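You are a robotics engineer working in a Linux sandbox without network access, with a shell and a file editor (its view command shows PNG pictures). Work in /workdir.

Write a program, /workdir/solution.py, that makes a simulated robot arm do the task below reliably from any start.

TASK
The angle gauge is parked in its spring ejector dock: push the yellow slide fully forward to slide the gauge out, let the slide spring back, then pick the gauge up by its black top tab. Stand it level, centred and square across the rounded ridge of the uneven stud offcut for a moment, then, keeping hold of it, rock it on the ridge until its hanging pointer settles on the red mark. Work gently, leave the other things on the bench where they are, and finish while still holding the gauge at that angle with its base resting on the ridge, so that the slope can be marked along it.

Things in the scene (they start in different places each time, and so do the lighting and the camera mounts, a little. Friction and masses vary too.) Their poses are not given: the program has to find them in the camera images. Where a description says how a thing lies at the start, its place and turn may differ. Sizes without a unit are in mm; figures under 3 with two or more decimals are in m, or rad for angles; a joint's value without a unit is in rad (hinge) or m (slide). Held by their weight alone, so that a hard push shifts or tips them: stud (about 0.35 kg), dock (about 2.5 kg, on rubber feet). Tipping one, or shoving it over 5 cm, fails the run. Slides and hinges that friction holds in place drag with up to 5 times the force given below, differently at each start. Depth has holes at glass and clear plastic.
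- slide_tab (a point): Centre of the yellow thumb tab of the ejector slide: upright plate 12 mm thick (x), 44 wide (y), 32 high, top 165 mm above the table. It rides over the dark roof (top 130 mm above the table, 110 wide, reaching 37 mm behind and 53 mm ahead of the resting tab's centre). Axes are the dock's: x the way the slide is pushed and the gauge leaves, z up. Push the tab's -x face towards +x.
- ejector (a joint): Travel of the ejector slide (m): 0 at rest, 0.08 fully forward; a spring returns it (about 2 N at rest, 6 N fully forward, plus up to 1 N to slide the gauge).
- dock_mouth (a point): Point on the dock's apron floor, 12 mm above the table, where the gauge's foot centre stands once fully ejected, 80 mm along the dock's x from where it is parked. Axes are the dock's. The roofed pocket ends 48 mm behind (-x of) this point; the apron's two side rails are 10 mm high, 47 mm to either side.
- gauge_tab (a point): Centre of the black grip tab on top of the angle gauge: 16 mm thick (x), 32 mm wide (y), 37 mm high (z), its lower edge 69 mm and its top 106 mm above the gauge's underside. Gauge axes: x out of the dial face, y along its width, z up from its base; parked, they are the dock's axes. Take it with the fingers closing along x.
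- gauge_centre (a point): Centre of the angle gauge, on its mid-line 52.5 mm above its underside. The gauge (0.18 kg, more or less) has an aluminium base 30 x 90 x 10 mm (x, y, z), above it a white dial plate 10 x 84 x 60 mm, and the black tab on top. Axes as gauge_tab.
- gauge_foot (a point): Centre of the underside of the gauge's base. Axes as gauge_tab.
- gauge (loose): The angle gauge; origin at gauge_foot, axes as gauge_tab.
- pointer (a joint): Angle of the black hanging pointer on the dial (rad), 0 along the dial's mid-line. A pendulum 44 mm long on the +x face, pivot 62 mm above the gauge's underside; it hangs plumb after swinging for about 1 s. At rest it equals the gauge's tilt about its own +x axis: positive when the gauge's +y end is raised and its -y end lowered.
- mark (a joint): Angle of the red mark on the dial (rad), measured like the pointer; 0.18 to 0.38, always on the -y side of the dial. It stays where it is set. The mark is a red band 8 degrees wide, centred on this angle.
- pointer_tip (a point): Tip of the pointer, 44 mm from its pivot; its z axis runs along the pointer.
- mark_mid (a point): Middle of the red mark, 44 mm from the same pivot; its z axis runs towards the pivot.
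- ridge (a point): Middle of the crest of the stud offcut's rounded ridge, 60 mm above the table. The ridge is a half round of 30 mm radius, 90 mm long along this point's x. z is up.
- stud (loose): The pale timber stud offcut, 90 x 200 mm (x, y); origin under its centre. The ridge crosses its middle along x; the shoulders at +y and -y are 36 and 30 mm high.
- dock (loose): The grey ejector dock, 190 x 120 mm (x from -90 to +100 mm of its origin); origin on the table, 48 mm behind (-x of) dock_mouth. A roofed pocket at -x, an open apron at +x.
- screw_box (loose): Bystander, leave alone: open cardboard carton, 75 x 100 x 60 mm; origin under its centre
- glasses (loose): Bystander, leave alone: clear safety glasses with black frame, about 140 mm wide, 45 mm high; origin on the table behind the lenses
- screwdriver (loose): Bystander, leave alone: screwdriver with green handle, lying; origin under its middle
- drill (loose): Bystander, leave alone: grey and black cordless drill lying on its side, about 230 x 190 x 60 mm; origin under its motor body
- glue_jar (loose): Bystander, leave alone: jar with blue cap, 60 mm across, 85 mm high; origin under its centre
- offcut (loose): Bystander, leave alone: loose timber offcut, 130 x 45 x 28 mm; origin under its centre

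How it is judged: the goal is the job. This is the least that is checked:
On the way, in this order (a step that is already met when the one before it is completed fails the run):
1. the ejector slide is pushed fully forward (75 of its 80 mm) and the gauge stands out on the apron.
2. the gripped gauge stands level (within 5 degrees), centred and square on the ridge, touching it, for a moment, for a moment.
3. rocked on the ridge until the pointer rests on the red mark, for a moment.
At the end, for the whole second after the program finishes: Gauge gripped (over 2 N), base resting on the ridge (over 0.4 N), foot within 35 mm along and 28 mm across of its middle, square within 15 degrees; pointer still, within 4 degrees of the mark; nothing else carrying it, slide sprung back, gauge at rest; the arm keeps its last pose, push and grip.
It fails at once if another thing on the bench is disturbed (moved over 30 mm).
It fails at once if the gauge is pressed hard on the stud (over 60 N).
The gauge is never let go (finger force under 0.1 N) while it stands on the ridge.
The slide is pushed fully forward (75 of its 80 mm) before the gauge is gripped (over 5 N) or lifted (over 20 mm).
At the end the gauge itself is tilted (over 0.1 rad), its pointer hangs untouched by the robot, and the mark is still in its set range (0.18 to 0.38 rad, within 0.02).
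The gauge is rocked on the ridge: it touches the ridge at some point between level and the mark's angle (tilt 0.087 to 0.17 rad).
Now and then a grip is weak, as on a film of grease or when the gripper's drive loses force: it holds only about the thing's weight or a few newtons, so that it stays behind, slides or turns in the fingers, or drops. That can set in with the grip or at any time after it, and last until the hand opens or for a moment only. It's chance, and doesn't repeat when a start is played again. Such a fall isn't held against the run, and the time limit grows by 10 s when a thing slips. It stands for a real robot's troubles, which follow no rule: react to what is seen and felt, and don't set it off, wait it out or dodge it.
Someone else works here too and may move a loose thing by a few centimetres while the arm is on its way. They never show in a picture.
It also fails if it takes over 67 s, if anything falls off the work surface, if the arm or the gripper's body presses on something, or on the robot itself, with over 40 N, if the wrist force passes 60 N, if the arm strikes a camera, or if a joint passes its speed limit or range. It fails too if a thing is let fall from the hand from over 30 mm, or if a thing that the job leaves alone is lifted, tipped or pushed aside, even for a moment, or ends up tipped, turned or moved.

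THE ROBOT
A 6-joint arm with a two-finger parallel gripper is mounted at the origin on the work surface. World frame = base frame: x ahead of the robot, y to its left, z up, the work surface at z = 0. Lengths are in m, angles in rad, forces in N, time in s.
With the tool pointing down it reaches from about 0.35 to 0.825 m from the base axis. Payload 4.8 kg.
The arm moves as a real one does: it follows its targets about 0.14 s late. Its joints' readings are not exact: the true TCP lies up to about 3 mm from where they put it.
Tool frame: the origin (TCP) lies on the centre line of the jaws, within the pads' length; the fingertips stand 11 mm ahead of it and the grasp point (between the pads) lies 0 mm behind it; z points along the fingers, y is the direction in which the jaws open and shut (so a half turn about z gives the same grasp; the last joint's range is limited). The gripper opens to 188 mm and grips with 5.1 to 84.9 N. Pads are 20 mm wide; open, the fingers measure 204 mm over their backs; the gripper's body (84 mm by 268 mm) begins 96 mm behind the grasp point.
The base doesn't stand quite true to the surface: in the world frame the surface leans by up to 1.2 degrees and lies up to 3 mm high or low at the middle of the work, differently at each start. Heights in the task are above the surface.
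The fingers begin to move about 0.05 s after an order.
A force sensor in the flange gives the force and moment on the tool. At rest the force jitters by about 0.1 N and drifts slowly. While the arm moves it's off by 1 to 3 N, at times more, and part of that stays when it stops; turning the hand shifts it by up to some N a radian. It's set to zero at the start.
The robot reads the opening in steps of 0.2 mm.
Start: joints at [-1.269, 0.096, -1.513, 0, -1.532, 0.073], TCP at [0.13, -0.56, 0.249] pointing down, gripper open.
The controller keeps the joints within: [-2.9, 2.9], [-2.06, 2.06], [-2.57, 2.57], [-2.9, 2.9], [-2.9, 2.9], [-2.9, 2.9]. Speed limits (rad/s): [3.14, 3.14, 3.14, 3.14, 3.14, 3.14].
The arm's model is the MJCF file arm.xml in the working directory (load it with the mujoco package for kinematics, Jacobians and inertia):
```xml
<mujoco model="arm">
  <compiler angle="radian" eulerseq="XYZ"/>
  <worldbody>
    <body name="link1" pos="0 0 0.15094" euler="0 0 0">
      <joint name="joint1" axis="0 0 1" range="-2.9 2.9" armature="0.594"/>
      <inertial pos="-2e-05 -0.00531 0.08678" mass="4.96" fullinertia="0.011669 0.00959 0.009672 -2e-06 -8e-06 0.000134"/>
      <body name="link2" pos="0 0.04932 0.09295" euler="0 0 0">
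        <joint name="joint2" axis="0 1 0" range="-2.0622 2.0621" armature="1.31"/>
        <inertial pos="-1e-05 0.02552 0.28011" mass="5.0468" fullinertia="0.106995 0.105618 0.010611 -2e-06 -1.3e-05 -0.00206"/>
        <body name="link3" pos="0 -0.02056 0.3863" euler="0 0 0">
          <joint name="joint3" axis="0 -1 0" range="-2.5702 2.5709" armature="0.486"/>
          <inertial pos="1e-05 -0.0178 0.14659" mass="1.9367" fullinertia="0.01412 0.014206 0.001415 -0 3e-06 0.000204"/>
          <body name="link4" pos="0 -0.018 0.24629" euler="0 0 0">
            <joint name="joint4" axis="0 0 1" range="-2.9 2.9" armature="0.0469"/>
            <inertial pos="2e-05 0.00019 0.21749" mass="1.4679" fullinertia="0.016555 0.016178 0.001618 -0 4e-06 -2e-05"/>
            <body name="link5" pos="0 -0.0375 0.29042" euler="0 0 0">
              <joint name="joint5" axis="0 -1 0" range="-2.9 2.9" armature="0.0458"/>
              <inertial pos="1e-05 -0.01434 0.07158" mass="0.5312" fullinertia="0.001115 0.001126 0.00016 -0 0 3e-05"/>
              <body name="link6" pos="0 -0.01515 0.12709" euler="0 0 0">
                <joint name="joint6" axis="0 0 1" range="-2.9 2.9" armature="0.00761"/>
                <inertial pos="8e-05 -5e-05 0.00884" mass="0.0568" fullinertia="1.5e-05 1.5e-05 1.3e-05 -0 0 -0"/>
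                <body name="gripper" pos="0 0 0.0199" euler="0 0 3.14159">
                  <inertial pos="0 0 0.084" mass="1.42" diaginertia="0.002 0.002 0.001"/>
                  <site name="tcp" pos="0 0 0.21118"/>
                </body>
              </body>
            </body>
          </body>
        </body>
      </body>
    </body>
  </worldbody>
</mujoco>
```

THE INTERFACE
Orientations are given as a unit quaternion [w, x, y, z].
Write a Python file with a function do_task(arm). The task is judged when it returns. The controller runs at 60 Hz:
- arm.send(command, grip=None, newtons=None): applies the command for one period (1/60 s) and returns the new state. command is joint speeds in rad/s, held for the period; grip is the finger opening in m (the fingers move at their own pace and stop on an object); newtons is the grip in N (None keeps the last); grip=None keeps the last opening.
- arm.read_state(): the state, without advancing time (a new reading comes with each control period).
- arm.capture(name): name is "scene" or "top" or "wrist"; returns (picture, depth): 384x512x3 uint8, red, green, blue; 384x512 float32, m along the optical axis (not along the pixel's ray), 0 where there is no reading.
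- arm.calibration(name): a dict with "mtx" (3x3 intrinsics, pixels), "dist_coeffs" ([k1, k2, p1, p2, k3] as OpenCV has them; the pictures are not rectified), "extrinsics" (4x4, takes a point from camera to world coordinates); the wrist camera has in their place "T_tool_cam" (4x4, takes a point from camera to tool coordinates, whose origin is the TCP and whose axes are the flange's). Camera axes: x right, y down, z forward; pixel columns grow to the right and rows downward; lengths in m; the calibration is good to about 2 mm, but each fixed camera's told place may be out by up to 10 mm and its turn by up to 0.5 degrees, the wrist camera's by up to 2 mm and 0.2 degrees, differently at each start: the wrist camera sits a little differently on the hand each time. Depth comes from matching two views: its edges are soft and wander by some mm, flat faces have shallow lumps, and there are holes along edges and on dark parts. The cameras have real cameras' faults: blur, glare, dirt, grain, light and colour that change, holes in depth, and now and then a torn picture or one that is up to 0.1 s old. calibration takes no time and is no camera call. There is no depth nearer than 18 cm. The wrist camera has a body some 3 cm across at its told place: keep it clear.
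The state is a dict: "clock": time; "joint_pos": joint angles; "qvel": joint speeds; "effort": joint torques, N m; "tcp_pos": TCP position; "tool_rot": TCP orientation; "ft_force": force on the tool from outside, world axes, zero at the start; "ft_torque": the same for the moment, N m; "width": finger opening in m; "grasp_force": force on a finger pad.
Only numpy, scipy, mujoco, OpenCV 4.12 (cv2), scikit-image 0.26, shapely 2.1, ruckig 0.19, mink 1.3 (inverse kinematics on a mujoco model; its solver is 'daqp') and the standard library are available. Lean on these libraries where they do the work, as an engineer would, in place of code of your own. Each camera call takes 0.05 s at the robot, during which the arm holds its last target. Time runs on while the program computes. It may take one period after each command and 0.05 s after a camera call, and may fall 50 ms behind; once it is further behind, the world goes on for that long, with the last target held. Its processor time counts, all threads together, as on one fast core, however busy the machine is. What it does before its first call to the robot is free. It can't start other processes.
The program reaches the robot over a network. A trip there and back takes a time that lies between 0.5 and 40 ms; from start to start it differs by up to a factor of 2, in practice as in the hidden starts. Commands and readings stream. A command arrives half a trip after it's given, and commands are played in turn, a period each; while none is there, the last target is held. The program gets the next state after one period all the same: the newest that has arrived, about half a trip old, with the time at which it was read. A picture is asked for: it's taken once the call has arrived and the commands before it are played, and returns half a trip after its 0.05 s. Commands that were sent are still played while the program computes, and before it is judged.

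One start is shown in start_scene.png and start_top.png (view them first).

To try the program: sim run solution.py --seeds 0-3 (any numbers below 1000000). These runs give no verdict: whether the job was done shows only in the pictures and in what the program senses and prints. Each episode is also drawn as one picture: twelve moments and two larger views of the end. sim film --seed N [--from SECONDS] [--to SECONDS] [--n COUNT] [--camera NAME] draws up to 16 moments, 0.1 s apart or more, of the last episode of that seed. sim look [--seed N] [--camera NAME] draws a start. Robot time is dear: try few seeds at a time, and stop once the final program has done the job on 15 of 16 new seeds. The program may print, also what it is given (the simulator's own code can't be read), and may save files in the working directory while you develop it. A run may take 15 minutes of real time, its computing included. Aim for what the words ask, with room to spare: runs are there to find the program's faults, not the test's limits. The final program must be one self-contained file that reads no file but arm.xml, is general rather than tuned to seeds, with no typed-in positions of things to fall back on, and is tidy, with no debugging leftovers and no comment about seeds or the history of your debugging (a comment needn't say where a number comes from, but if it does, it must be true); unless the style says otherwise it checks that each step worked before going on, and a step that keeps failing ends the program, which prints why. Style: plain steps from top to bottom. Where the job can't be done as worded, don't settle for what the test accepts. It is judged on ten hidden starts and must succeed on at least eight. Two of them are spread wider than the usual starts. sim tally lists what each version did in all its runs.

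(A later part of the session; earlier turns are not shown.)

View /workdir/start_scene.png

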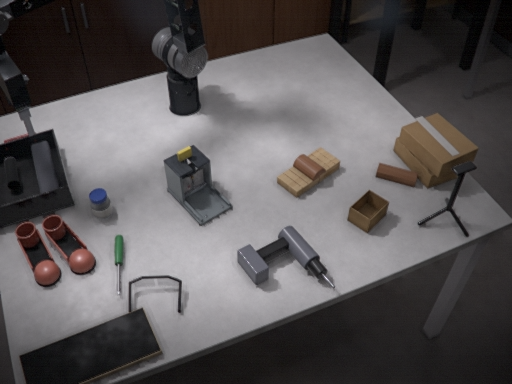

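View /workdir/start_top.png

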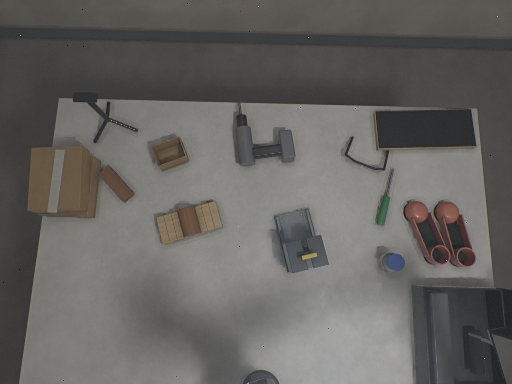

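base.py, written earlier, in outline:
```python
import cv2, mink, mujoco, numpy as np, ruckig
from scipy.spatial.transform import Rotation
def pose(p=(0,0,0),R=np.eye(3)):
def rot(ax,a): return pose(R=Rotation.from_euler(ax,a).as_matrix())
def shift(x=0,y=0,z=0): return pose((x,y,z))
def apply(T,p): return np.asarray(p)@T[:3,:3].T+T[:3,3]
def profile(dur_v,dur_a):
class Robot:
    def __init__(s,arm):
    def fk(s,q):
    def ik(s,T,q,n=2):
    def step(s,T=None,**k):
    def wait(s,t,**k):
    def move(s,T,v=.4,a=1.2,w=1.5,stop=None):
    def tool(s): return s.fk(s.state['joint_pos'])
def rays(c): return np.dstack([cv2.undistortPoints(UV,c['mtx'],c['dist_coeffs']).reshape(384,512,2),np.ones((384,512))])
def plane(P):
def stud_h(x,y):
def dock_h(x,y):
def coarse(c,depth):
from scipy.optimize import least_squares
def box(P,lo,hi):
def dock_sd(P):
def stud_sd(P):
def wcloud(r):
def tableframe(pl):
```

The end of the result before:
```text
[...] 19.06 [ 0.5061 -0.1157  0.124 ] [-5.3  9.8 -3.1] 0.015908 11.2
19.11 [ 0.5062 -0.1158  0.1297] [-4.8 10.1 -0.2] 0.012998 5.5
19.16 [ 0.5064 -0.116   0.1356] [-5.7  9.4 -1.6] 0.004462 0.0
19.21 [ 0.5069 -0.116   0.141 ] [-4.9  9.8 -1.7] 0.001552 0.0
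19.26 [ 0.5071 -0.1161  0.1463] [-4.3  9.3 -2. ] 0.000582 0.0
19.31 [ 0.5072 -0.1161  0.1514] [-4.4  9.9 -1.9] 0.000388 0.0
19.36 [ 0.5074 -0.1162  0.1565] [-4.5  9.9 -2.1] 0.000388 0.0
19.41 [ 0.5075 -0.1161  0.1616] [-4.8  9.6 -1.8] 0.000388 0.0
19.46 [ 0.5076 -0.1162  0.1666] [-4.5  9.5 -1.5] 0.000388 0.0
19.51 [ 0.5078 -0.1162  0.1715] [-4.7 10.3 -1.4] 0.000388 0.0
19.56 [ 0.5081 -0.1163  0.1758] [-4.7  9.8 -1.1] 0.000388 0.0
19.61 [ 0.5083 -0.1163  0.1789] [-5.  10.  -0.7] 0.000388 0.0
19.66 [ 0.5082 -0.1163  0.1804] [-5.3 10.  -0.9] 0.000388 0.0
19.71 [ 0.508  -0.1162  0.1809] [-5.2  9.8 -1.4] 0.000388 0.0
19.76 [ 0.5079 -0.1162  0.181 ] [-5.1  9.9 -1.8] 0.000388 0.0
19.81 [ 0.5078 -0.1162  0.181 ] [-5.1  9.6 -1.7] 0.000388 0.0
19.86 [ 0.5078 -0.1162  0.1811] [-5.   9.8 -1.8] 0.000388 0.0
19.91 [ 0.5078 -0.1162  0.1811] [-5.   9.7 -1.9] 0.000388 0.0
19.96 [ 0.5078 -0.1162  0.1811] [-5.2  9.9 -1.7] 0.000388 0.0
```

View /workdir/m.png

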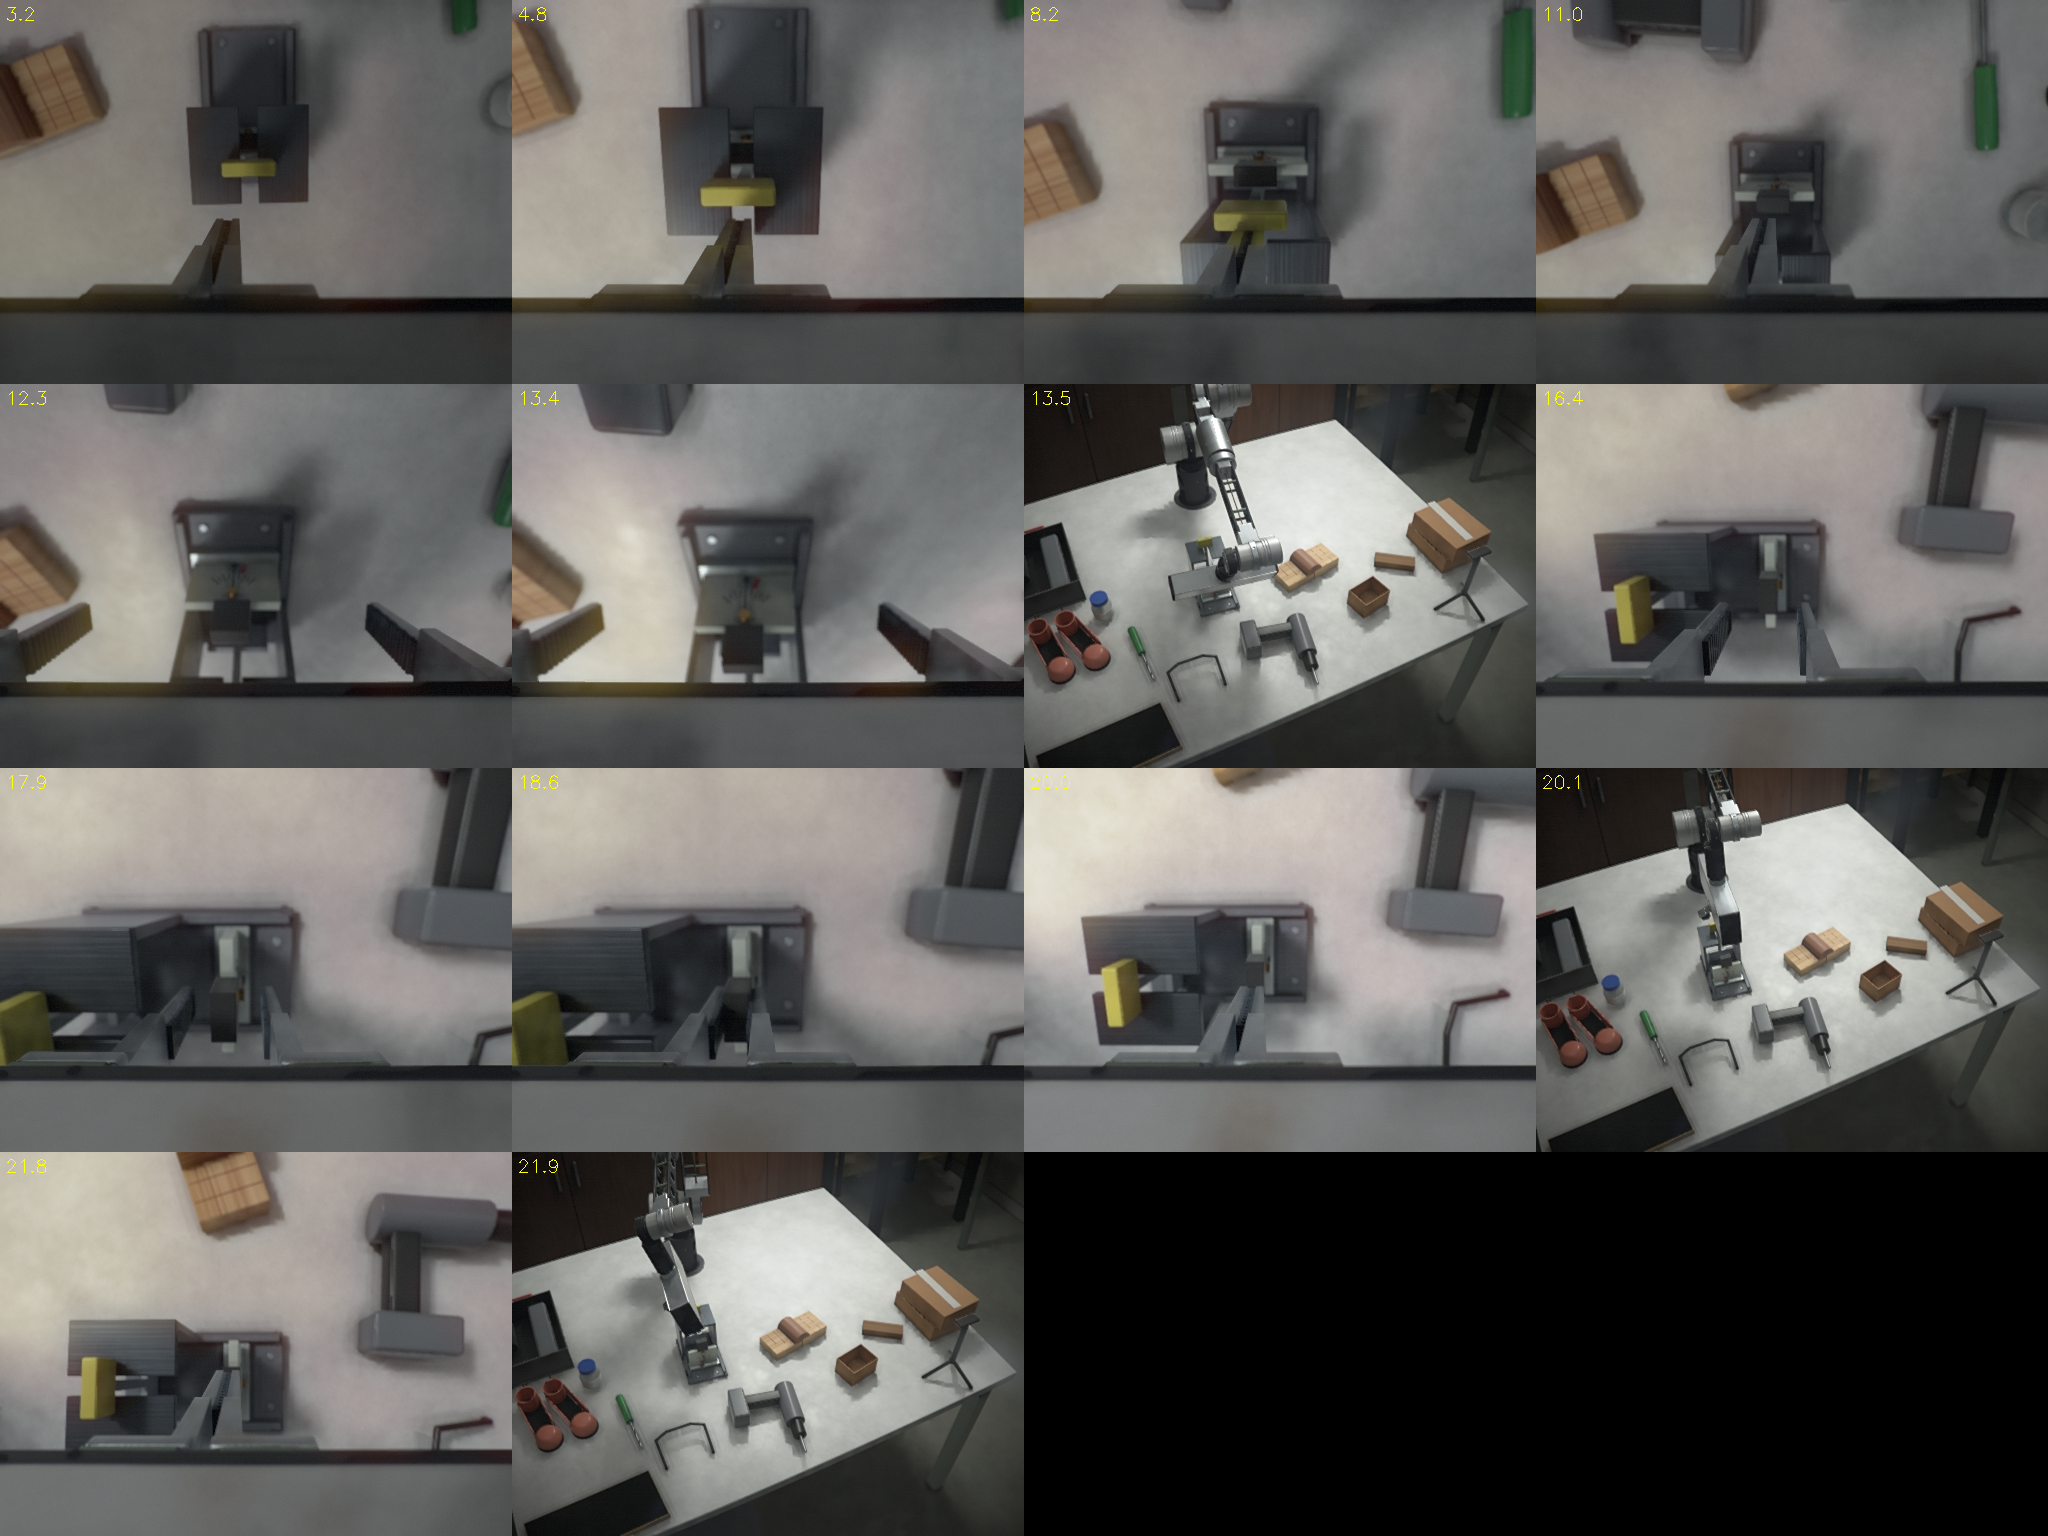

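```bash
cd /workdir; cat > v4.py <<'E'
import pickle,glob,numpy as np,cv2,sys,os
from base import *
o=pickle.load(open('d/r_0.3766_0.0252.pkl','rb')); a=[];b=[]
c=o['cal']['wrist']
for n,im,d,st in o['caps']:
    if n!='wrist' or round(st['clock'],1) not in (11.0,13.4,16.4,18.6): continue
    T=pose(st['tcp_pos'],Rotation.from_quat(st['tool_rot'],scalar_first=True).as_matrix())@c['T_tool_cam']
    P=apply(T,rays(c)*d[...,None])
    h=cv2.applyColorMap(np.clip((P[...,2])/.14*255,0,255).astype(np.uint8),cv2.COLORMAP_TURBO); h[d==0]=0
    sl=np.s_[130:300,170:300]
    a.append(cv2.resize(np.clip(im[sl][...,::-1]*1.7,0,255).astype(np.uint8),None,fx=4,fy=4,interpolation=cv2.INTER_CUBIC)); b.append(cv2.resize(h[sl],None,fx=4,fy=4,interpolation=0))
cv2.imwrite('m.png',np.vstack([np.hstack(a),np.hstack(b)]))
E
python v4.py
```

View /workdir/m.png

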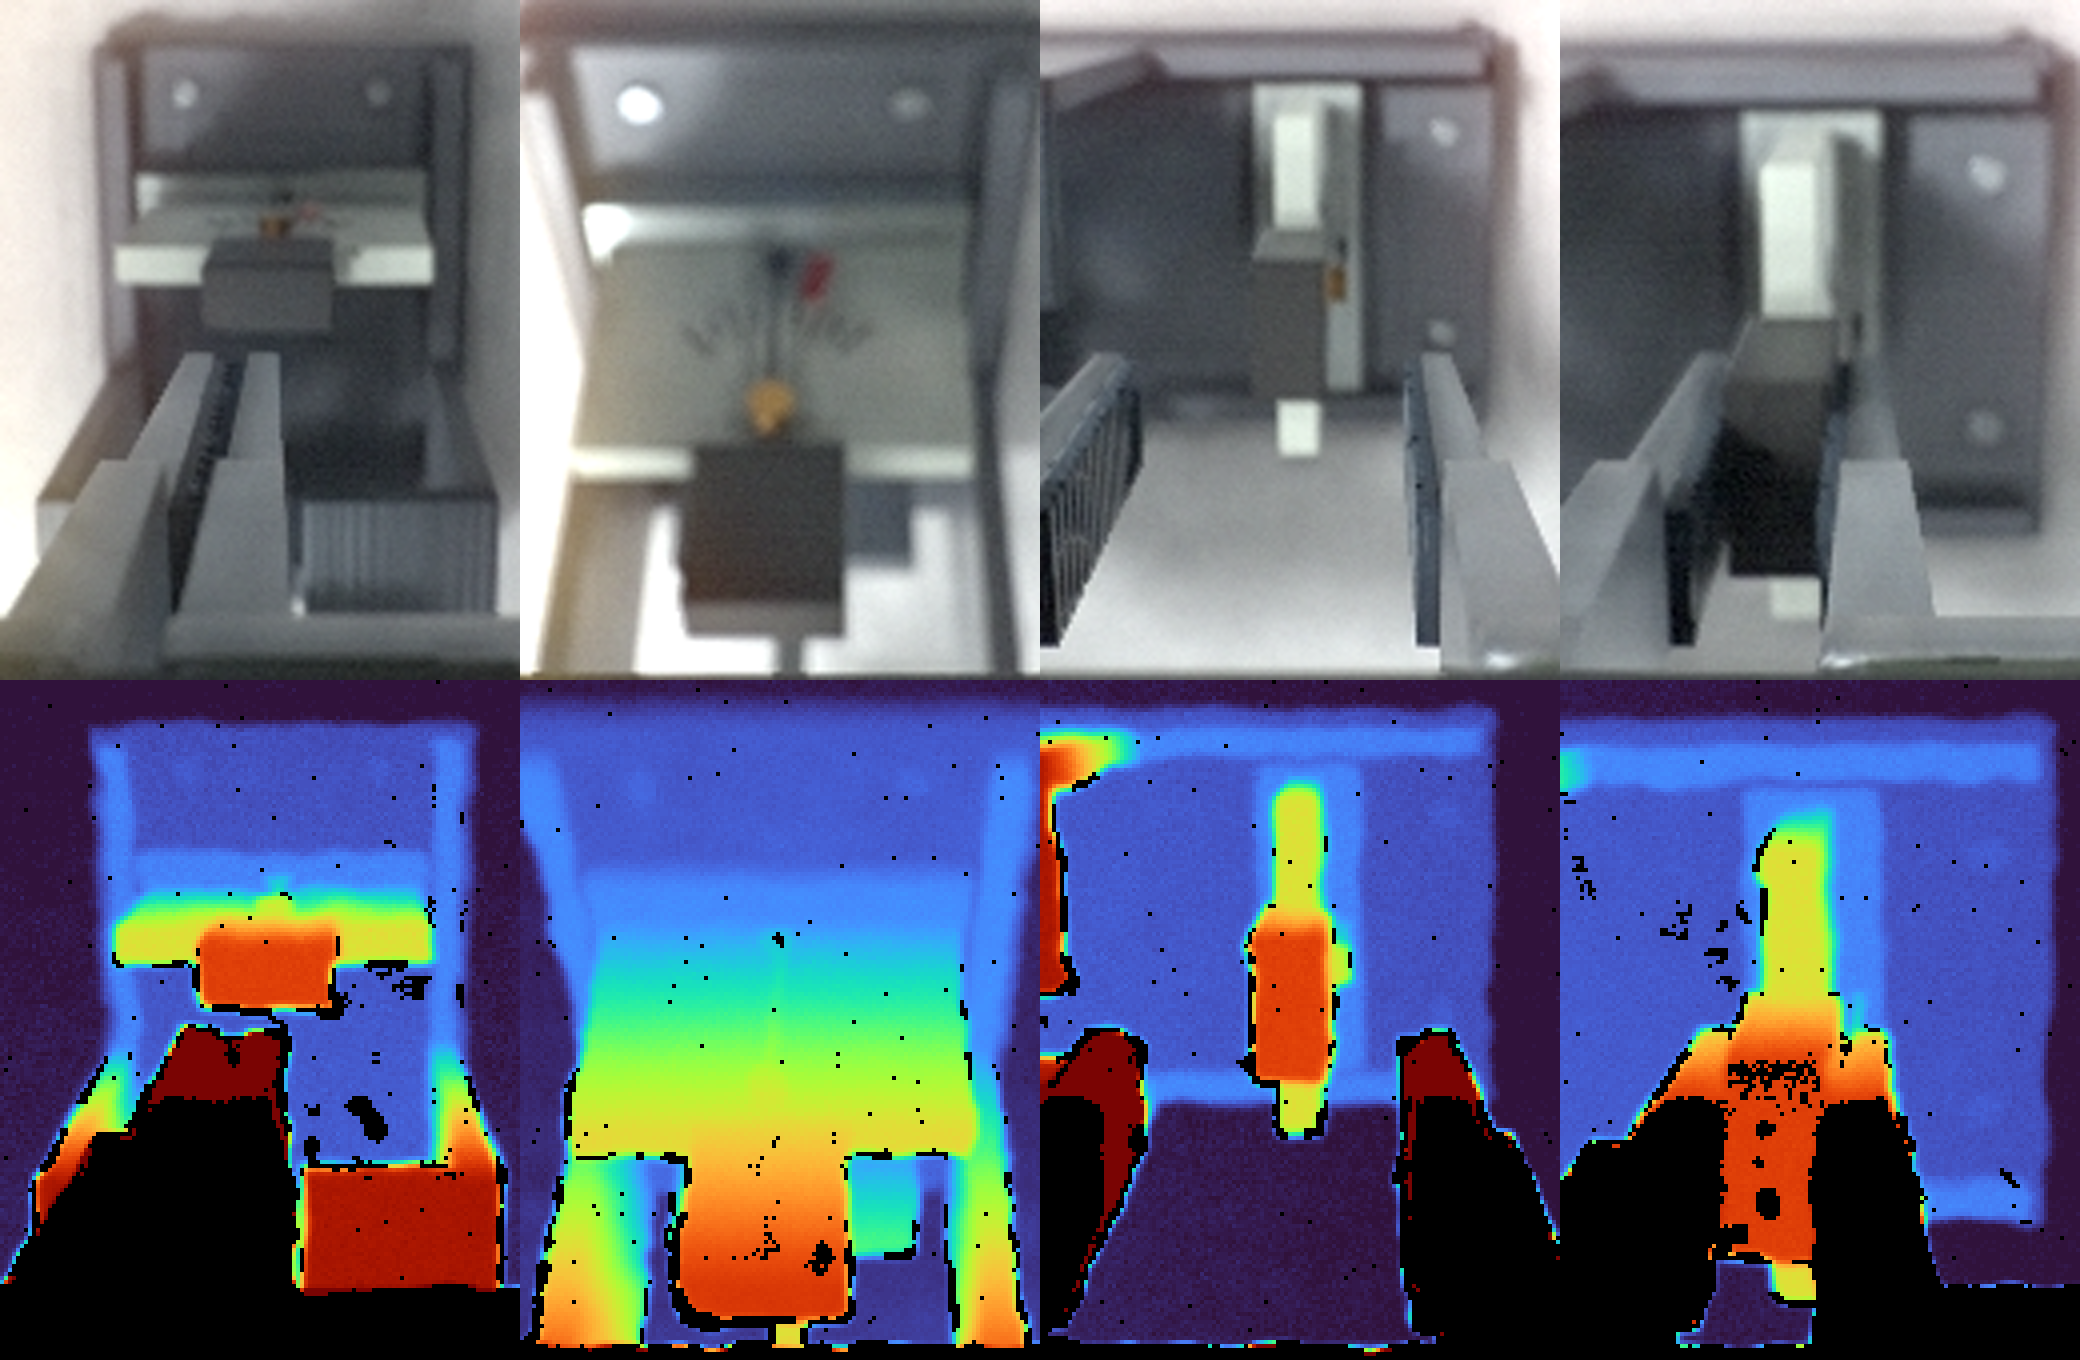

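```bash
cd /workdir; cat > solution.py <<'E'
"""Eject the angle gauge from its dock, stand it on the stud's ridge and rock it to the red mark.

Poses are 4x4 matrices in the world frame. Lengths are in m, except the boxes of the shapes (mm).
The steps of the job are at the end of the file, in the order in which do_task takes them.
"""
import cv2
import mink
import mujoco
import numpy as np
import ruckig
from numpy.linalg import inv, norm
from scipy.optimize import least_squares
from scipy.spatial.transform import Rotation
from shapely import MultiPoint

cv2.setNumThreads(1)

DT = 1 / 60
GRIP_FORCE = 40.0      # N on the gauge's tab
GRIP_HEIGHT = 0.088    # grasp point above the gauge's underside
REST_FORCE = 4.0       # N with which the gauge is kept on the ridge
RIDGE_RADIUS = 0.030
RIDGE_HEIGHT = 0.060
HOVER = 0.015          # gauge's underside above the ridge before it is set down
TRIES = 4


class Failed(Exception):
    """The job cannot go on."""


class LostGrip(Exception):
    """The gauge has to be gripped anew."""


# ---------------------------------------------------------------- poses and shapes

def pose(position=(0, 0, 0), matrix=np.eye(3)):
    result = np.eye(4)
    result[:3, :3], result[:3, 3] = matrix, position
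    return result


def shift(x=0.0, y=0.0, z=0.0):
    return pose((x, y, z))


def turn(x=0.0, y=0.0, z=0.0):
    return pose(matrix=Rotation.from_rotvec((x, y, z)).as_matrix())


def apply(frame, points):
    return np.asarray(points) @ frame[:3, :3].T + frame[:3, 3]


def gap(a, b):
    """Distance and angle between two poses."""
    return norm(a[:3, 3] - b[:3, 3]), Rotation.from_matrix(a[:3, :3].T @ b[:3, :3]).magnitude()


def close(a, b, distance, degrees):
    apart, angle = gap(a, b)
    return apart < distance and angle < np.radians(degrees)


def between(a, b, share):
    swing = Rotation.from_matrix(b[:3, :3] @ a[:3, :3].T).as_rotvec()
    return pose(a[:3, 3] + share * (b[:3, 3] - a[:3, 3]),
                Rotation.from_rotvec(share * swing).as_matrix() @ a[:3, :3])


def heading(frame):
    return np.arctan2(frame[1, 0], frame[0, 0])


def tilt(gauge, support):
    """The gauge's tilt about its own x axis, which is what its pointer shows at rest."""
    up = gauge[:3, :3].T @ support[:3, 2]
    return np.arctan2(up[1], up[2])


DOWN = turn(x=np.pi)   # the tool pointing down, its camera on the +x side


class Shape:
    """A thing as a union of boxes, each given as (x0, x1, y0, y1, z0, z1) in mm."""

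    def __init__(self, *boxes):
        limits = np.array(boxes, float).reshape(-1, 3, 2) / 1000
        self.centres, self.halves = limits.mean(2), (limits[..., 1] - limits[..., 0]) / 2
        self.low, self.high = limits[..., 0].min(0), limits[..., 1].max(0)

    def distance(self, points):
        """Signed distance of points, given in the thing's frame, from its surface."""
        beyond = abs(points[:, None] - self.centres) - self.halves
        return (norm(np.maximum(beyond, 0), axis=2) + np.minimum(beyond.max(2), 0)).min(1)

    def filling(self, step):
        """A grid of points inside the thing."""
        axes = [np.arange(low + step / 2, high, step) for low, high in zip(self.low, self.high)]
        points = np.stack(np.meshgrid(*axes), -1).reshape(-1, 3)
        return points[self.distance(points) < 0]


class StudShape(Shape):
    """The two shoulders, and the half-round ridge between them."""

    def __init__(self):
        super().__init__((-45, 45, -100, 0, 0, 30), (-45, 45, 0, 100, 0, 36))
        self.high[2] = RIDGE_HEIGHT

    def distance(self, points):
        radial = np.hypot(points[:, 1], points[:, 2] - RIDGE_HEIGHT + RIDGE_RADIUS) - RIDGE_RADIUS
        return np.minimum(super().distance(points), np.maximum(radial, abs(points[:, 0]) - 0.045))


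def hand_shape(opening):
    """Fingers and body of the gripper in the tool frame, for an opening in m."""
    half = opening * 500
    return Shape((-10, 10, half, half + 9, -40, 11), (-10, 10, -half - 9, -half, -40, 11),
                 (-14, 14, half, half + 20, -96, -35), (-14, 14, -half - 20, -half, -96, -35),
                 (-42, 42, -134, 134, -210, -96))


DOCK = Shape((-90, 100, -60, 60, 0, 12), (-90, 0, -55, 55, 0, 130),
             (0, 100, 47, 55, 0, 22), (0, 100, -55, -47, 0, 22))
GAUGE = Shape((-15, 15, -45, 45, 0, 10), (-5, 5, -42, 42, 10, 70), (-8, 8, -16, 16, 69, 106))
STUD = StudShape()
MOUTH = shift(0.048, 0, 0.012)   # where the ejected gauge stands, in the dock's frame
SLIDE_X = -0.053                 # middle of the resting slide tab, in the dock's frame

CELL = 0.005
FILLING = {DOCK: DOCK.filling(CELL), STUD: STUD.filling(CELL), GAUGE: GAUGE.filling(CELL)}


# ---------------------------------------------------------------- the robot

def ramp(speed, acceleration):
    """A jerk-limited run from 0 to 1, sampled once per control period."""
    wish = ruckig.InputParameter(1)
    wish.target_position = [1.0]
    wish.max_velocity, wish.max_acceleration = [speed], [acceleration]
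    wish.max_jerk = [8 * acceleration]
    path = ruckig.Trajectory(1)
    ruckig.Ruckig(1).calculate(wish, path)
    return [path.at_time(min(t, path.duration))[0][0] for t in np.arange(DT, path.duration + DT, DT)]


class Robot:
    """Moves the tool along straight lines and takes pictures."""

    def __init__(self, arm):
        self.model = mink.Configuration(mujoco.MjModel.from_xml_path("arm.xml"))
        self.task = mink.FrameTask("tcp", "site", position_cost=1.0, orientation_cost=1.0)
        self.arm = arm
        self.cameras = {name: Camera(arm.calibration(name)) for name in ("top", "wrist")}
        self.state = arm.read_state()
        self.adopt_readings()

    def adopt_readings(self):
        """Take the joints' readings as the targets to which further commands add."""
        self.joints = self.state["joint_pos"].copy()
        self.target = self.tool()

    def forward(self, joints):
        self.model.update(joints)
        return self.model.get_transform_frame_to_world("tcp", "site").as_matrix()

    def inverse(self, target, joints, rounds=2):
        self.model.update(joints)
        self.task.set_target(mink.SE3.from_matrix(target))
        for _ in range(rounds):
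            self.model.integrate_inplace(mink.solve_ik(self.model, [self.task], 1.0, "daqp", 1e-6), 1.0)
        return self.model.q

    def tool(self):
        return self.forward(self.state["joint_pos"])

    def force(self):
        return self.state["ft_force"]

    def can_reach(self, *targets):
        """Whether the way through the targets keeps clear of joint limits and singular poses."""
        joints, start = self.joints, self.target
        for target in targets:
            for share in np.linspace(0.125, 1, 8):
                joints = self.inverse(between(start, target, share), joints, 3)
                if joints[2] > -0.5 or abs(joints[4]) < 0.3 or abs(joints[3:]).max() > 2.8:
                    return False
            if not close(self.forward(joints), target, 0.001, 0.5):
                return False
            start = target
        return True

    def step(self, target=None, **grip):
        speeds = np.zeros(6)
        if target is not None:
            speeds = (self.inverse(target, self.joints) - self.joints) / DT
            if abs(speeds).max() > 2.8:
                raise Failed("the arm cannot follow the planned way")
            self.joints, self.target = self.joints + speeds * DT, target
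        self.state = self.arm.send(speeds, **grip)

    def wait(self, seconds, **grip):
        for _ in range(round(seconds / DT)):
            self.step(**grip)

    def move(self, target, speed=0.4, acceleration=1.2, until=None):
        """Move in a straight line. Returns True if `until` ended the move early."""
        start = self.target
        distance, angle = np.maximum(gap(start, target), 1e-4)
        for share in ramp(min(speed / distance, 1.6 / angle), min(acceleration / distance, 4 / angle)):
            self.step(between(start, target, share))
            if until and until():
                return True
        return False

    def resting_force(self, seconds=0.3):
        """Let the arm come to rest, then read the force sensor's present offset."""
        self.wait(seconds)
        readings = []
        for _ in range(6):
            self.step()
            readings.append(self.force())
        return np.mean(readings, axis=0)

    def look(self, name="wrist", settle=0.4):
        self.wait(settle)
        picture, depth = self.arm.capture(name)
        self.state = self.arm.read_state()
        camera, tool = self.cameras[name], self.tool()
        place = tool @ camera.mount if name == "wrist" else camera.mount
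        view = View(camera, place, picture, depth)
        view.points = view.away_from(hand_shape(self.state["width"]), tool, 0.002)
        return view


# ---------------------------------------------------------------- seeing

class Camera:
    def __init__(self, calibration):
        self.lens = calibration["mtx"], calibration["dist_coeffs"]
        self.mount = calibration["T_tool_cam" if "T_tool_cam" in calibration else "extrinsics"]
        pixels = np.dstack(np.meshgrid(np.arange(512.0), np.arange(384.0))).reshape(-1, 1, 2)
        rays = cv2.undistortPoints(pixels, *self.lens).reshape(384, 512, 2)
        self.rays = np.dstack([rays, np.ones((384, 512))])


class View:
    """One picture, and its depth as points in the world."""

    def __init__(self, camera, place, picture, depth):
        self.camera, self.place, self.picture, self.depth = camera, place, picture, depth
        rows, columns = np.indices(depth.shape)
        used = (depth > 0) & ((rows + columns) % 2 == 0)
        self.points = apply(place, camera.rays[used] * depth[used, None])

    def project(self, points):
        """Pixel coordinates and depth of world points."""
        local = apply(inv(self.place), points)
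        pixels = cv2.projectPoints(local, np.zeros(3), np.zeros(3), *self.camera.lens)[0][:, 0]
        return pixels.astype(np.float32), local[:, 2]

    def away_from(self, shape, frame, margin):
        return self.points[~near(self.points, shape, frame, margin)]

    def seen_through(self, shape, frame):
        """The share of a supposed thing through which the camera sees something farther away."""
        pixels, depth = self.project(apply(frame, FILLING[shape][::1 + len(FILLING[shape]) // 1000]))
        seen = cv2.remap(self.depth, pixels[None], None, cv2.INTER_NEAREST)[0]
        return np.mean(seen > depth + 0.006)


def near(points, shape, frame, margin):
    """Mask of the points that lie within a margin of a thing."""
    local = apply(inv(frame), points)
    mask = ((local > shape.low - margin) & (local < shape.high + margin)).all(1)
    mask[mask] = shape.distance(local[mask]) < margin
    return mask


def fit_bench(points):
    """The work surface as a pose: z is its normal, the origin lies under the robot's base."""
    points = points[::11]
    points = points[(abs(points[:, 2]) < 0.04) & (norm(points[:, :2], axis=1) < 1.0)]
    if len(points) < 200:
        raise Failed("the camera does not see the work surface")
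    terms = np.c_[points[:, :2], np.ones(len(points))]
    plane = np.array([0, 0, np.median(points[:, 2])])
    for tolerance in (0.02, 0.012, 0.007, 0.005, 0.004):
        on = abs(terms @ plane - points[:, 2]) < tolerance
        plane = np.linalg.lstsq(terms[on], points[on, 2], rcond=None)[0]
    return shift(z=plane[2]) @ turn(x=plane[1], y=-plane[0])


def height_map(points, size):
    """Highest point per cell, and which cells were seen, on a square grid about the origin."""
    cells = np.round(points[:, :2] / CELL).astype(int) + size
    inside = ((cells >= 0) & (cells <= 2 * size)).all(1)
    heights, seen = np.zeros((2, 2 * size + 1, 2 * size + 1), np.float32)
    np.maximum.at(heights, tuple(cells[inside].T), points[inside, 2].astype(np.float32))
    seen[tuple(cells[inside].T)] = 1
    return heights, seen


def search(points, shape, around, radius, angles):
    """Coarse pose of a thing on the bench: the best match of its height map near a pose."""
    size = round(radius / CELL) + 28
    heights, seen = height_map(apply(inv(around), points), size)
    outline = height_map(FILLING[shape], 28)

    def overlap(image, template):
        return cv2.matchTemplate(image, template, cv2.TM_CCORR)

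    matches = []
    for angle in angles:
        spin = cv2.getRotationMatrix2D((28, 28), np.degrees(angle), 1)
        model, footprint = (cv2.warpAffine(layer, spin, layer.shape) for layer in outline)
        window = cv2.dilate((footprint > 0.5).astype(np.float32), np.ones((7, 7)))
        count = overlap(seen, window)
        error = overlap(heights ** 2, window) - 2 * overlap(heights, model) + overlap(seen, model ** 2)
        error = np.where(count > 0.4 * window.sum(), error / np.maximum(count, 1), np.inf)
        cell = np.array(np.unravel_index(error.argmin(), error.shape))
        matches.append((error.min(), *((cell + 28 - size) * CELL), angle))
    _, x, y, angle = min(matches)
    return around @ shift(x, y) @ turn(z=angle)


def fit(points, shape, guess, free, margin):
    """Refine a pose to the points within a margin of it. `free` picks from x y z and turns X Y Z.

    Returns the pose and the number of points that lie on the thing's surface there.
    """
    local = apply(inv(guess), points[near(points, shape, guess, margin)])
    if len(local) < 50:
        return guess, 0
    sample = local[::1 + len(local) // 1200]
    chosen = ["xyzXYZ".index(letter) for letter in free]

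    def moved(values):
        change = np.zeros(6)
        change[chosen] = values
        return shift(*change[:3]) @ turn(*change[3:] * 20)

    def misfit(values):
        return shape.distance(apply(inv(moved(values)), sample))

    values = np.zeros(len(free))
    for scale in (0.004, 0.001):
        values = least_squares(misfit, values, loss="cauchy", f_scale=scale, x_scale=0.005,
                               ftol=1e-4, max_nfev=20).x
    on_surface = abs(shape.distance(apply(inv(moved(values)), local))) < 0.002
    return guess @ moved(values), on_surface.sum()


def locate(view, shape, guess):
    """Pose of the dock or the stud in a wrist view, some centimetres from a guess, or None."""
    bench = fit_bench(view.points)
    around = bench @ shift(*apply(inv(bench), guess[:3, 3])[:2]) @ turn(z=heading(guess))
    found = search(view.points, shape, around, 0.08, np.radians(np.arange(-30, 31, 5)))
    raised = view.points[apply(inv(bench), view.points)[:, 2] > 0.007]
    found, count = fit(raised, shape, found, "xyZ", 0.012)
    print('   locate', count, view.seen_through(shape, found), gap(found, guess), found[:3,3]) #DEV
    return found if count > 800 and view.seen_through(shape, found) < 0.1 else None


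def locate_gauge(view, guess, free, others):
    """Pose of the gauge near a guess, or None. `others` are the (shape, pose) it is not part of."""
    points = view.points[near(view.points, GAUGE, guess, 0.04)]
    points = points[apply(inv(fit_bench(view.points)), points)[:, 2] > 0.004]
    for shape, frame in others:
        points = points[~near(points, shape, frame, 0.004)]
    found = guess
    for margin in (0.04, 0.006):
        found, count = fit(points, GAUGE, found, free, margin)
    d = inv(guess) @ found #DEV
    print('   gauge', count, view.seen_through(GAUGE, found), d[:3,3]*1000, Rotation.from_matrix(d[:3,:3]).as_rotvec(degrees=True)) #DEV
    return found if count > 150 and view.seen_through(GAUGE, found) < 0.15 else None


def slide_travel(view, dock):
    """How far the yellow tab stands ahead of its resting place, or None if it is not seen."""
    local = apply(inv(dock), view.points)
    top = local[(abs(local[:, 2] - 0.165) < 0.006) & (abs(local[:, 1]) < 0.025) & (abs(local[:, 0]) < 0.08)]
    print('   slide', len(top), np.median(top[:, 0]) - SLIDE_X, np.median(top[:,2])) #DEV
    return np.median(top[:, 0]) - SLIDE_X if len(top) > 30 else None


def mark_angle(view, gauge):
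    """Angle from the hanging pointer to the red mark, or None if they are not made out."""
    step = 0.0005
    y, z = np.meshgrid(np.arange(-0.030, 0.020, step), np.arange(0.008, 0.052, step))
    face = np.stack([np.full(y.shape, 0.006), y, z], -1).reshape(-1, 3)
    pixels = view.project(apply(gauge, face))[0].reshape(*y.shape, 2)
    dial = cv2.remap(view.picture.astype(np.float32), pixels, None, cv2.INTER_LINEAR)
    red, green, _ = np.log(cv2.GaussianBlur(dial, (0, 0), 1.5) + 8).transpose(2, 0, 1)

    def blob(strength):
        """Peak strength and centre of the strongest patch."""
        labels = cv2.connectedComponents((strength > strength.max() / 2).astype(np.uint8))[1]
        weights = (labels == labels.flat[strength.argmax()]) * (strength - strength.max() / 2)
        return strength.max(), np.average(y, weights=weights), np.average(z, weights=weights)

    # The rod is the dark line down the middle; the mark is redder than the rest of its row.
    darkness = (np.median(red, axis=1, keepdims=True) - red)[z[:, 0] > 0.024].mean(0)
    contrast, rod_y, _ = blob(np.where(abs(y) < 0.005, darkness, -1))
    redness = red - green - np.median(red - green, axis=1, keepdims=True)
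    colour, mark_y, mark_z = blob(np.where(z < 0.032, redness, 0))
    angle = np.arcsin(np.clip((rod_y - mark_y) / 0.044, -1, 1))
    radius = np.hypot(rod_y - mark_y, 0.062 - mark_z)
    print('   mark', contrast, colour, rod_y, mark_y, radius, angle) #DEV
    if contrast > 0.05 and colour > 0.1 and abs(radius - 0.044) < 0.006 and 0.15 < angle < 0.41:
        return angle
    return None


# ---------------------------------------------------------------- the steps of the job

def survey(robot):
    """Find the dock and the stud roughly, with the top camera."""
    for _ in range(TRIES):
        view = robot.look("top", settle=0)
        middle = fit_bench(view.points) @ shift(x=0.55)
        dock = search(view.points, DOCK, middle, 0.42, np.radians(np.arange(-180, 180, 10)))
        stud = search(view.points, STUD, middle, 0.42, np.radians(np.arange(-90, 90, 7.5)))
        print('survey', dock[:3,3], heading(dock), stud[:3,3], heading(stud), [near(view.points, s, f @ shift(z=0), 0.008).sum() for s, f in ((DOCK, dock), (STUD, stud))], view.seen_through(DOCK, dock), view.seen_through(STUD, stud)) #DEV
        if max(view.seen_through(DOCK, dock), view.seen_through(STUD, stud)) < 0.3:
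            return dock, stud
    raise Failed("the top camera does not find the dock and the stud")


def look_at_dock(robot, dock):
    """Hover just behind the slide until the dock is seen where it was expected."""
    for _ in range(TRIES + 1):
        robot.move(dock @ shift(-0.085, 0, 0.20) @ DOWN, speed=0.6)
        view = robot.look()
        found = locate(view, DOCK, dock)
        if found is not None:
            if close(found, dock, 0.006, 3):
                return found, view
            dock = found
    raise Failed("the wrist camera does not find the dock")


def push_slide(robot, dock):
    """Push the slide to its stop with the closed fingers, then ease it back."""
    def at(travel, height=0.153):
        return dock @ shift(SLIDE_X - 0.016 + travel, 0, height) @ DOWN

    def pushing():
        return (offset - robot.force()) @ dock[:3, 0]

    offset = robot.resting_force(0)
    blocked = robot.move(at(-0.016), speed=0.08, until=lambda: norm(robot.force() - offset) > 10)
    if not blocked:
        offset = robot.resting_force(0.2)
        robot.move(at(0.0), speed=0.03)
        if not robot.move(at(0.073), speed=0.06, acceleration=0.4, until=lambda: pushing() > 15):
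            spring = (offset - robot.resting_force(0.2)) @ dock[:3, 0]
            hit = robot.move(at(0.092), speed=0.008, until=lambda: pushing() > spring + 3)
            print('push', spring, hit, (inv(at(0)) @ robot.target)[:3, 3], (inv(at(0)) @ robot.tool())[:3, 3]) #DEV
            robot.move(shift(*dock[:3, 0] * -0.001) @ robot.target)
            robot.wait(0.3)
        robot.move(at(-0.016), speed=0.12, acceleration=0.6)
    robot.move(at(-0.016, 0.20))


def eject_gauge(robot, dock):
    """Slide the gauge out on to the apron. Returns the poses of dock and gauge."""
    robot.step(grip=0.0, newtons=20)
    robot.move(shift(z=0.05) @ robot.target)
    robot.move(dock @ shift(-0.085, 0, 0.20) @ DOWN, speed=0.6)
    robot.wait(0.4)
    robot.adopt_readings()
    dock, _ = look_at_dock(robot, dock)
    for _ in range(TRIES - 1):
        push_slide(robot, dock)
        dock, view = look_at_dock(robot, dock)
        gauge = locate_gauge(view, dock @ MOUTH, "xyzZ", [(DOCK, dock)])
        travel = slide_travel(view, dock)
        is_out = gauge is not None and (inv(dock @ MOUTH) @ gauge)[0, 3] > -0.004
        if is_out and travel is not None and travel < 0.006:
            return dock, gauge
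    raise Failed("the gauge does not come out, or the slide does not spring back")


def read_dial(robot, dock, gauge):
    """Look at the dial from the front. Returns the gauge's pose and the mark's angle."""
    robot.step(grip=0.12)
    robot.move(gauge @ shift(0.02, 0, 0.19) @ DOWN)
    sideways = robot.cameras["wrist"].mount[1, 3]
    for lean in (0.5, 0.35, 0.2, 0.05):
        stance = gauge @ shift(0.05, sideways, 0.11) @ turn(y=lean) @ DOWN
        if not robot.can_reach(stance):
            continue
        robot.move(stance)
        angles = []
        for settle in (0.4, 0.05, 0.05, 0.05, 0.05):
            view = robot.look(settle=settle)
            found = locate_gauge(view, gauge, "xyzZ", [(DOCK, dock)])
            angle = None if found is None else mark_angle(view, found)
            if angle is not None:
                gauge = found
                angles.append(angle)
            if len(angles) >= 3 and np.sort(abs(angles - np.median(angles)))[2] < 0.02:
                return gauge, np.clip(np.median(angles), 0.18, 0.38)
    raise Failed("the red mark cannot be read on the dial")


def rolled(stud, angle):
    """Pose of a gauge that has rolled by an angle from standing level on the middle of the ridge."""
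    axis = stud @ shift(z=RIDGE_HEIGHT - RIDGE_RADIUS)
    return axis @ turn(x=angle) @ shift(0, RIDGE_RADIUS * angle, RIDGE_RADIUS)


def grip_is_weak(robot):
    return robot.state["grasp_force"] < GRIP_FORCE / 2


def hand_is_empty(robot):
    return robot.state["width"] < 0.010


def see_held(robot, hold, others, settle=0.4):
    """Look at the gauge in the fingers. Returns the view and the tool's pose on the gauge."""
    for _ in range(TRIES):
        view = robot.look(settle=settle)
        if hand_is_empty(robot):
            raise LostGrip("the gauge has left the fingers")
        gauge = locate_gauge(view, robot.tool() @ inv(hold), "xyzX", others)
        if gauge is not None:
            return view, inv(gauge) @ robot.tool()
        settle = 0.1
    raise LostGrip("the gauge is not seen in the fingers")


def pick_up(robot, gauge, dock, stud, mark):
    """Grip the tab and lift the gauge a little. Returns the tool's pose on the gauge."""
    above = shift(z=0.06)
    holds = [shift(z=GRIP_HEIGHT) @ turn(z=side * np.pi / 2) @ DOWN for side in (1, -1)]
    robot.move(shift(z=max(0, 0.19 - robot.target[2, 3])) @ robot.target)
    holds = [hold for hold in holds
             if robot.can_reach(gauge @ above @ hold, gauge @ hold, rolled(stud, 0) @ hold, rolled(stud, mark) @ hold)]
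    if not holds:
        raise Failed("the arm cannot reach both the gauge and the ridge")
    hold = holds[0]
    robot.step(grip=0.05)
    robot.move(gauge @ above @ hold)
    gauge = locate_gauge(robot.look(), gauge, "xyzZ", [(DOCK, dock), (STUD, stud)])
    if gauge is None:
        raise LostGrip("the gauge is not where it was")
    robot.move(gauge @ shift(z=0.04) @ hold)
    offset = robot.force()
    if robot.move(gauge @ hold, speed=0.08, until=lambda: norm(robot.force() - offset) > 8):
        raise LostGrip("the fingers met something on the way down")
    robot.wait(0.15)
    robot.wait(0.45, grip=0.0, newtons=GRIP_FORCE)
    if grip_is_weak(robot) or abs(robot.state["width"] - 0.016) > 0.003:
        raise LostGrip("the fingers did not close firmly on the tab")
    robot.move(gauge @ shift(z=0.012) @ hold, speed=0.06)
    _, seen = see_held(robot, hold, [(DOCK, dock), (STUD, stud)], settle=0.3)
    if grip_is_weak(robot) or not close(seen, hold, 0.007, 5):
        robot.move(gauge @ hold, speed=0.06)
        raise LostGrip("the gauge did not come up firmly")
    return seen


def carry_to_ridge(robot, hold, dock, stud):
    """Bring the gauge level over the middle of the ridge. Returns the stud's pose and the hold."""
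    def fly(gauge):
        robot.move(gauge @ hold, speed=0.35, acceleration=1.0)
        if hand_is_empty(robot):
            raise LostGrip("the gauge was dropped")

    start = robot.target @ inv(hold)
    start = shift(z=(stud @ shift(z=RIDGE_HEIGHT + HOVER))[2, 3] - start[2, 3]) @ start
    fly(start)
    local = inv(dock) @ start, inv(dock) @ stud
    way = MultiPoint([apply(frame, (x, y, 0))[:2] for frame in local for x in (-0.025, 0.025) for y in (-0.045, 0.045)])
    if way.convex_hull.distance(MultiPoint([(-0.09, -0.06), (-0.09, 0.06), (0, -0.06), (0, 0.06)]).convex_hull) < 0.015:
        fly(dock @ shift(0.06, np.sign(local[1][1, 3]) * 0.13, local[0][2, 3]))
    for _ in range(TRIES + 1):
        fly(stud @ shift(z=RIDGE_HEIGHT + HOVER))
        view, hold = see_held(robot, hold, [(STUD, stud)])
        gauge = robot.tool() @ inv(hold)
        view.points = view.away_from(GAUGE, gauge, 0.008)
        found = locate(view, STUD, stud)
        if found is not None:
            stud = found
            if close(gauge, stud @ shift(z=RIDGE_HEIGHT + HOVER), 0.005, 3):
                return stud, hold
    raise Failed("the gauge cannot be lined up over the ridge")


class Contact:
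    """Keeps the gauge resting on the ridge while it is rolled."""

    def __init__(self, robot, stud, offset):
        self.robot, self.stud, self.offset = robot, stud, offset
        self.path, self.lift = robot.target, 0.0

    def force(self):
        return (self.robot.force() - self.offset) @ self.stud[:3, 2]

    def step(self, target):
        # The limit on sinking keeps a gauge that slides in the fingers from being pushed through.
        self.lift += np.clip(0.0005 * (self.force() - REST_FORCE), -0.003, 0.006) * DT
        self.lift = max(self.lift, -0.003)
        self.robot.step(shift(*self.stud[:3, 2] * self.lift) @ target)
        if self.force() > 25:
            raise Failed("the gauge presses too hard on the stud")

    def rest(self, seconds):
        for _ in range(round(seconds / DT)):
            self.step(self.path)

    def roll(self, start, end):
        on_gauge = inv(rolled(self.stud, start)) @ self.path
        span = max(abs(end - start), 1e-3)
        for share in ramp(0.15 / span, 0.3 / span):
            self.path = rolled(self.stud, start + share * (end - start)) @ on_gauge
            self.step(self.path)


def stand_on_ridge(robot, hold, stud):
    """Lower the gauge until the ridge is felt."""
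    level = rolled(stud, 0) @ hold
    robot.move(shift(z=0.005) @ level, speed=0.04)
    offset = robot.resting_force()
    if not robot.move(shift(z=-0.007) @ level, speed=0.006,
                      until=lambda: (robot.force() - offset) @ stud[:3, 2] > 1.2):
        robot.move(shift(z=HOVER) @ level, speed=0.04)
        return None
    print('touch', (inv(level) @ robot.tool())[:3, 3] * 1000, robot.state['clock']) #DEV
    return Contact(robot, stud, offset)


def rock_to(robot, contact, hold, angle):
    """Roll the gauge on the ridge until it is seen resting at an angle. Returns the hold."""
    stud = contact.stud
    for _ in range(TRIES + 1):
        contact.roll(tilt(robot.tool() @ inv(hold), stud), angle)
        contact.rest(1.2)
        _, hold = see_held(robot, hold, [(STUD, stud)], settle=0)
        gauge = robot.tool() @ inv(hold)
        print('rock', angle, tilt(gauge, stud), contact.force(), contact.lift, (inv(rolled(stud, angle)) @ gauge)[:3, 3] * 1000, robot.state['grasp_force'], robot.state['clock']) #DEV
        if abs(tilt(gauge, stud) - angle) < np.radians(1.5) and contact.force() > 1.5:
            return hold
    raise Failed("the gauge does not come to rest at the wanted angle")


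def let_go(robot, dock, stud, gauge):
    robot.wait(0.4, grip=0.05)
    robot.move(shift(z=0.06) @ robot.target)
    return gauge


def do_task(arm):
    np.set_printoptions(precision=3, suppress=True) #DEV
    robot = Robot(arm)
    try:
        dock, stud = survey(robot)
        dock, gauge = eject_gauge(robot, dock)
        gauge, mark = read_dial(robot, dock, gauge)
        for _ in range(TRIES):
            try:
                hold = pick_up(robot, gauge, dock, stud, mark)
                stud, hold = carry_to_ridge(robot, hold, dock, stud)
                contact = stand_on_ridge(robot, hold, stud)
                hold = rock_to(robot, contact, hold, 0.0)
                hold = rock_to(robot, contact, hold, mark)
                print(f"Done: the gauge rests on the ridge at the mark, {np.degrees(mark):.1f} degrees.")
                return
            except LostGrip as trouble:
                print(f"Gripping anew: {trouble}.")
                gauge = let_go(robot, dock, stud, gauge)
        raise Failed("the gauge keeps slipping")
    except Failed as trouble:
        print(f"Stopped: {trouble}.")
E
cat > go.sh <<'E'
cd /workdir; cat solution.py $2 rec.py > run.py; sim run run.py --seeds $1
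E
sh go.sh 0-2
```

```text
seed 0: ran (2.01 s, 0.51 s of it while the program computed)
  peaks (forces smoothed over 0.04 s; joint_speed as a share of its limit): {'wrist_N': 2.22, 'joint_speed': 0.01}
  printed:
    survey [ 0.95  -0.175  0.004] -3.1415749231258117 [ 0.655 -0.265  0.004] 0.1309074265540675 [np.int64(508), np.int64(999)] 0.894572025052192 0.02258064516129032
    survey [ 0.95  -0.145  0.005] -3.1415746597790455 [ 0.655 -0.265  0.004] 0.13090786816491276 [np.int64(502), np.int64(999)] 0.8956158663883089 0.017204301075268817
    survey [ 0.95  -0.15   0.005] -3.141577242147166 [ 0.655 -0.265  0.004] 0.13090515995999444 [np.int64(507), np.int64(996)] 0.9008350730688935 0.012903225806451613
    survey [0.95 0.26 0.01] -3.1415775381556053 [ 0.655 -0.265  0.004] 0.1309050477976197 [np.int64(527), np.int64(996)] 0.9029227557411273 0.017204301075268817
    Stopped: the top camera does not find the dock and the stud.
    saved 0.3788_-0.0020
seed 1: ran (2.05 s, 0.55 s of it while the program computed)
  peaks (forces smoothed over 0.04 s; joint_speed as a share of its limit): {'wrist_N': 2.09, 'joint_speed': 0.01}
  printed:
    survey [ 0.935 -0.135 -0.018] -2.966975342315387 [ 0.51   0.195 -0.007] 0.13097856738673638 [np.int64(484), np.int64(991)] 0.9081419624217119 0.002150537634408602
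    survey [ 0.935  0.42  -0.014] -2.9669789470127603 [ 0.505  0.2   -0.007] 0.13097556461988893 [np.int64(508), np.int64(1000)] 0.8893528183716075 0.010752688172043012
    survey [ 0.935  0.32  -0.015] -2.9669768358950406 [ 0.51   0.195 -0.007] 0.26189105444083477 [np.int64(499), np.int64(990)] 0.8872651356993737 0.016129032258064516
    survey [ 0.935  0.31  -0.015] -3.1415347447772133 [ 0.51   0.195 -0.007] 0.2618905816544898 [np.int64(489), np.int64(1000)] 0.8778705636743215 0.010752688172043012
    Stopped: the top camera does not find the dock and the stud.
    saved 0.3766_0.0252
seed 2: ran (1.98 s, 0.48 s of it while the program computed)
  peaks (forces smoothed over 0.04 s; joint_speed as a share of its limit): {'wrist_N': 2.28, 'joint_speed': 0.01}
  printed:
    survey [0.95  0.275 0.013] 3.141538909284664 [0.545 0.13  0.008] 0.2617299562792801 [np.int64(509), np.int64(998)] 0.8987473903966597 0.007526881720430108
    survey [0.955 0.245 0.013] -2.9671205487577366 [0.545 0.135 0.008] 0.2617357322952726 [np.int64(491), np.int64(983)] 0.9018789144050104 0.010752688172043012
    survey [ 0.95  -0.09   0.007] 3.1415469609957194 [0.545 0.13  0.008] 0.2617371383306522 [np.int64(503), np.int64(985)] 0.8987473903966597 0.005376344086021506
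    survey [0.95  0.325 0.014] -2.96712520056961 [0.545 0.135 0.008] 0.2617308267551597 [np.int64(510), np.int64(988)] 0.8851774530271399 0.007526881720430108
    Stopped: the top camera does not find the dock and the stud.
    saved 0.3664_0.0214
3 run
```

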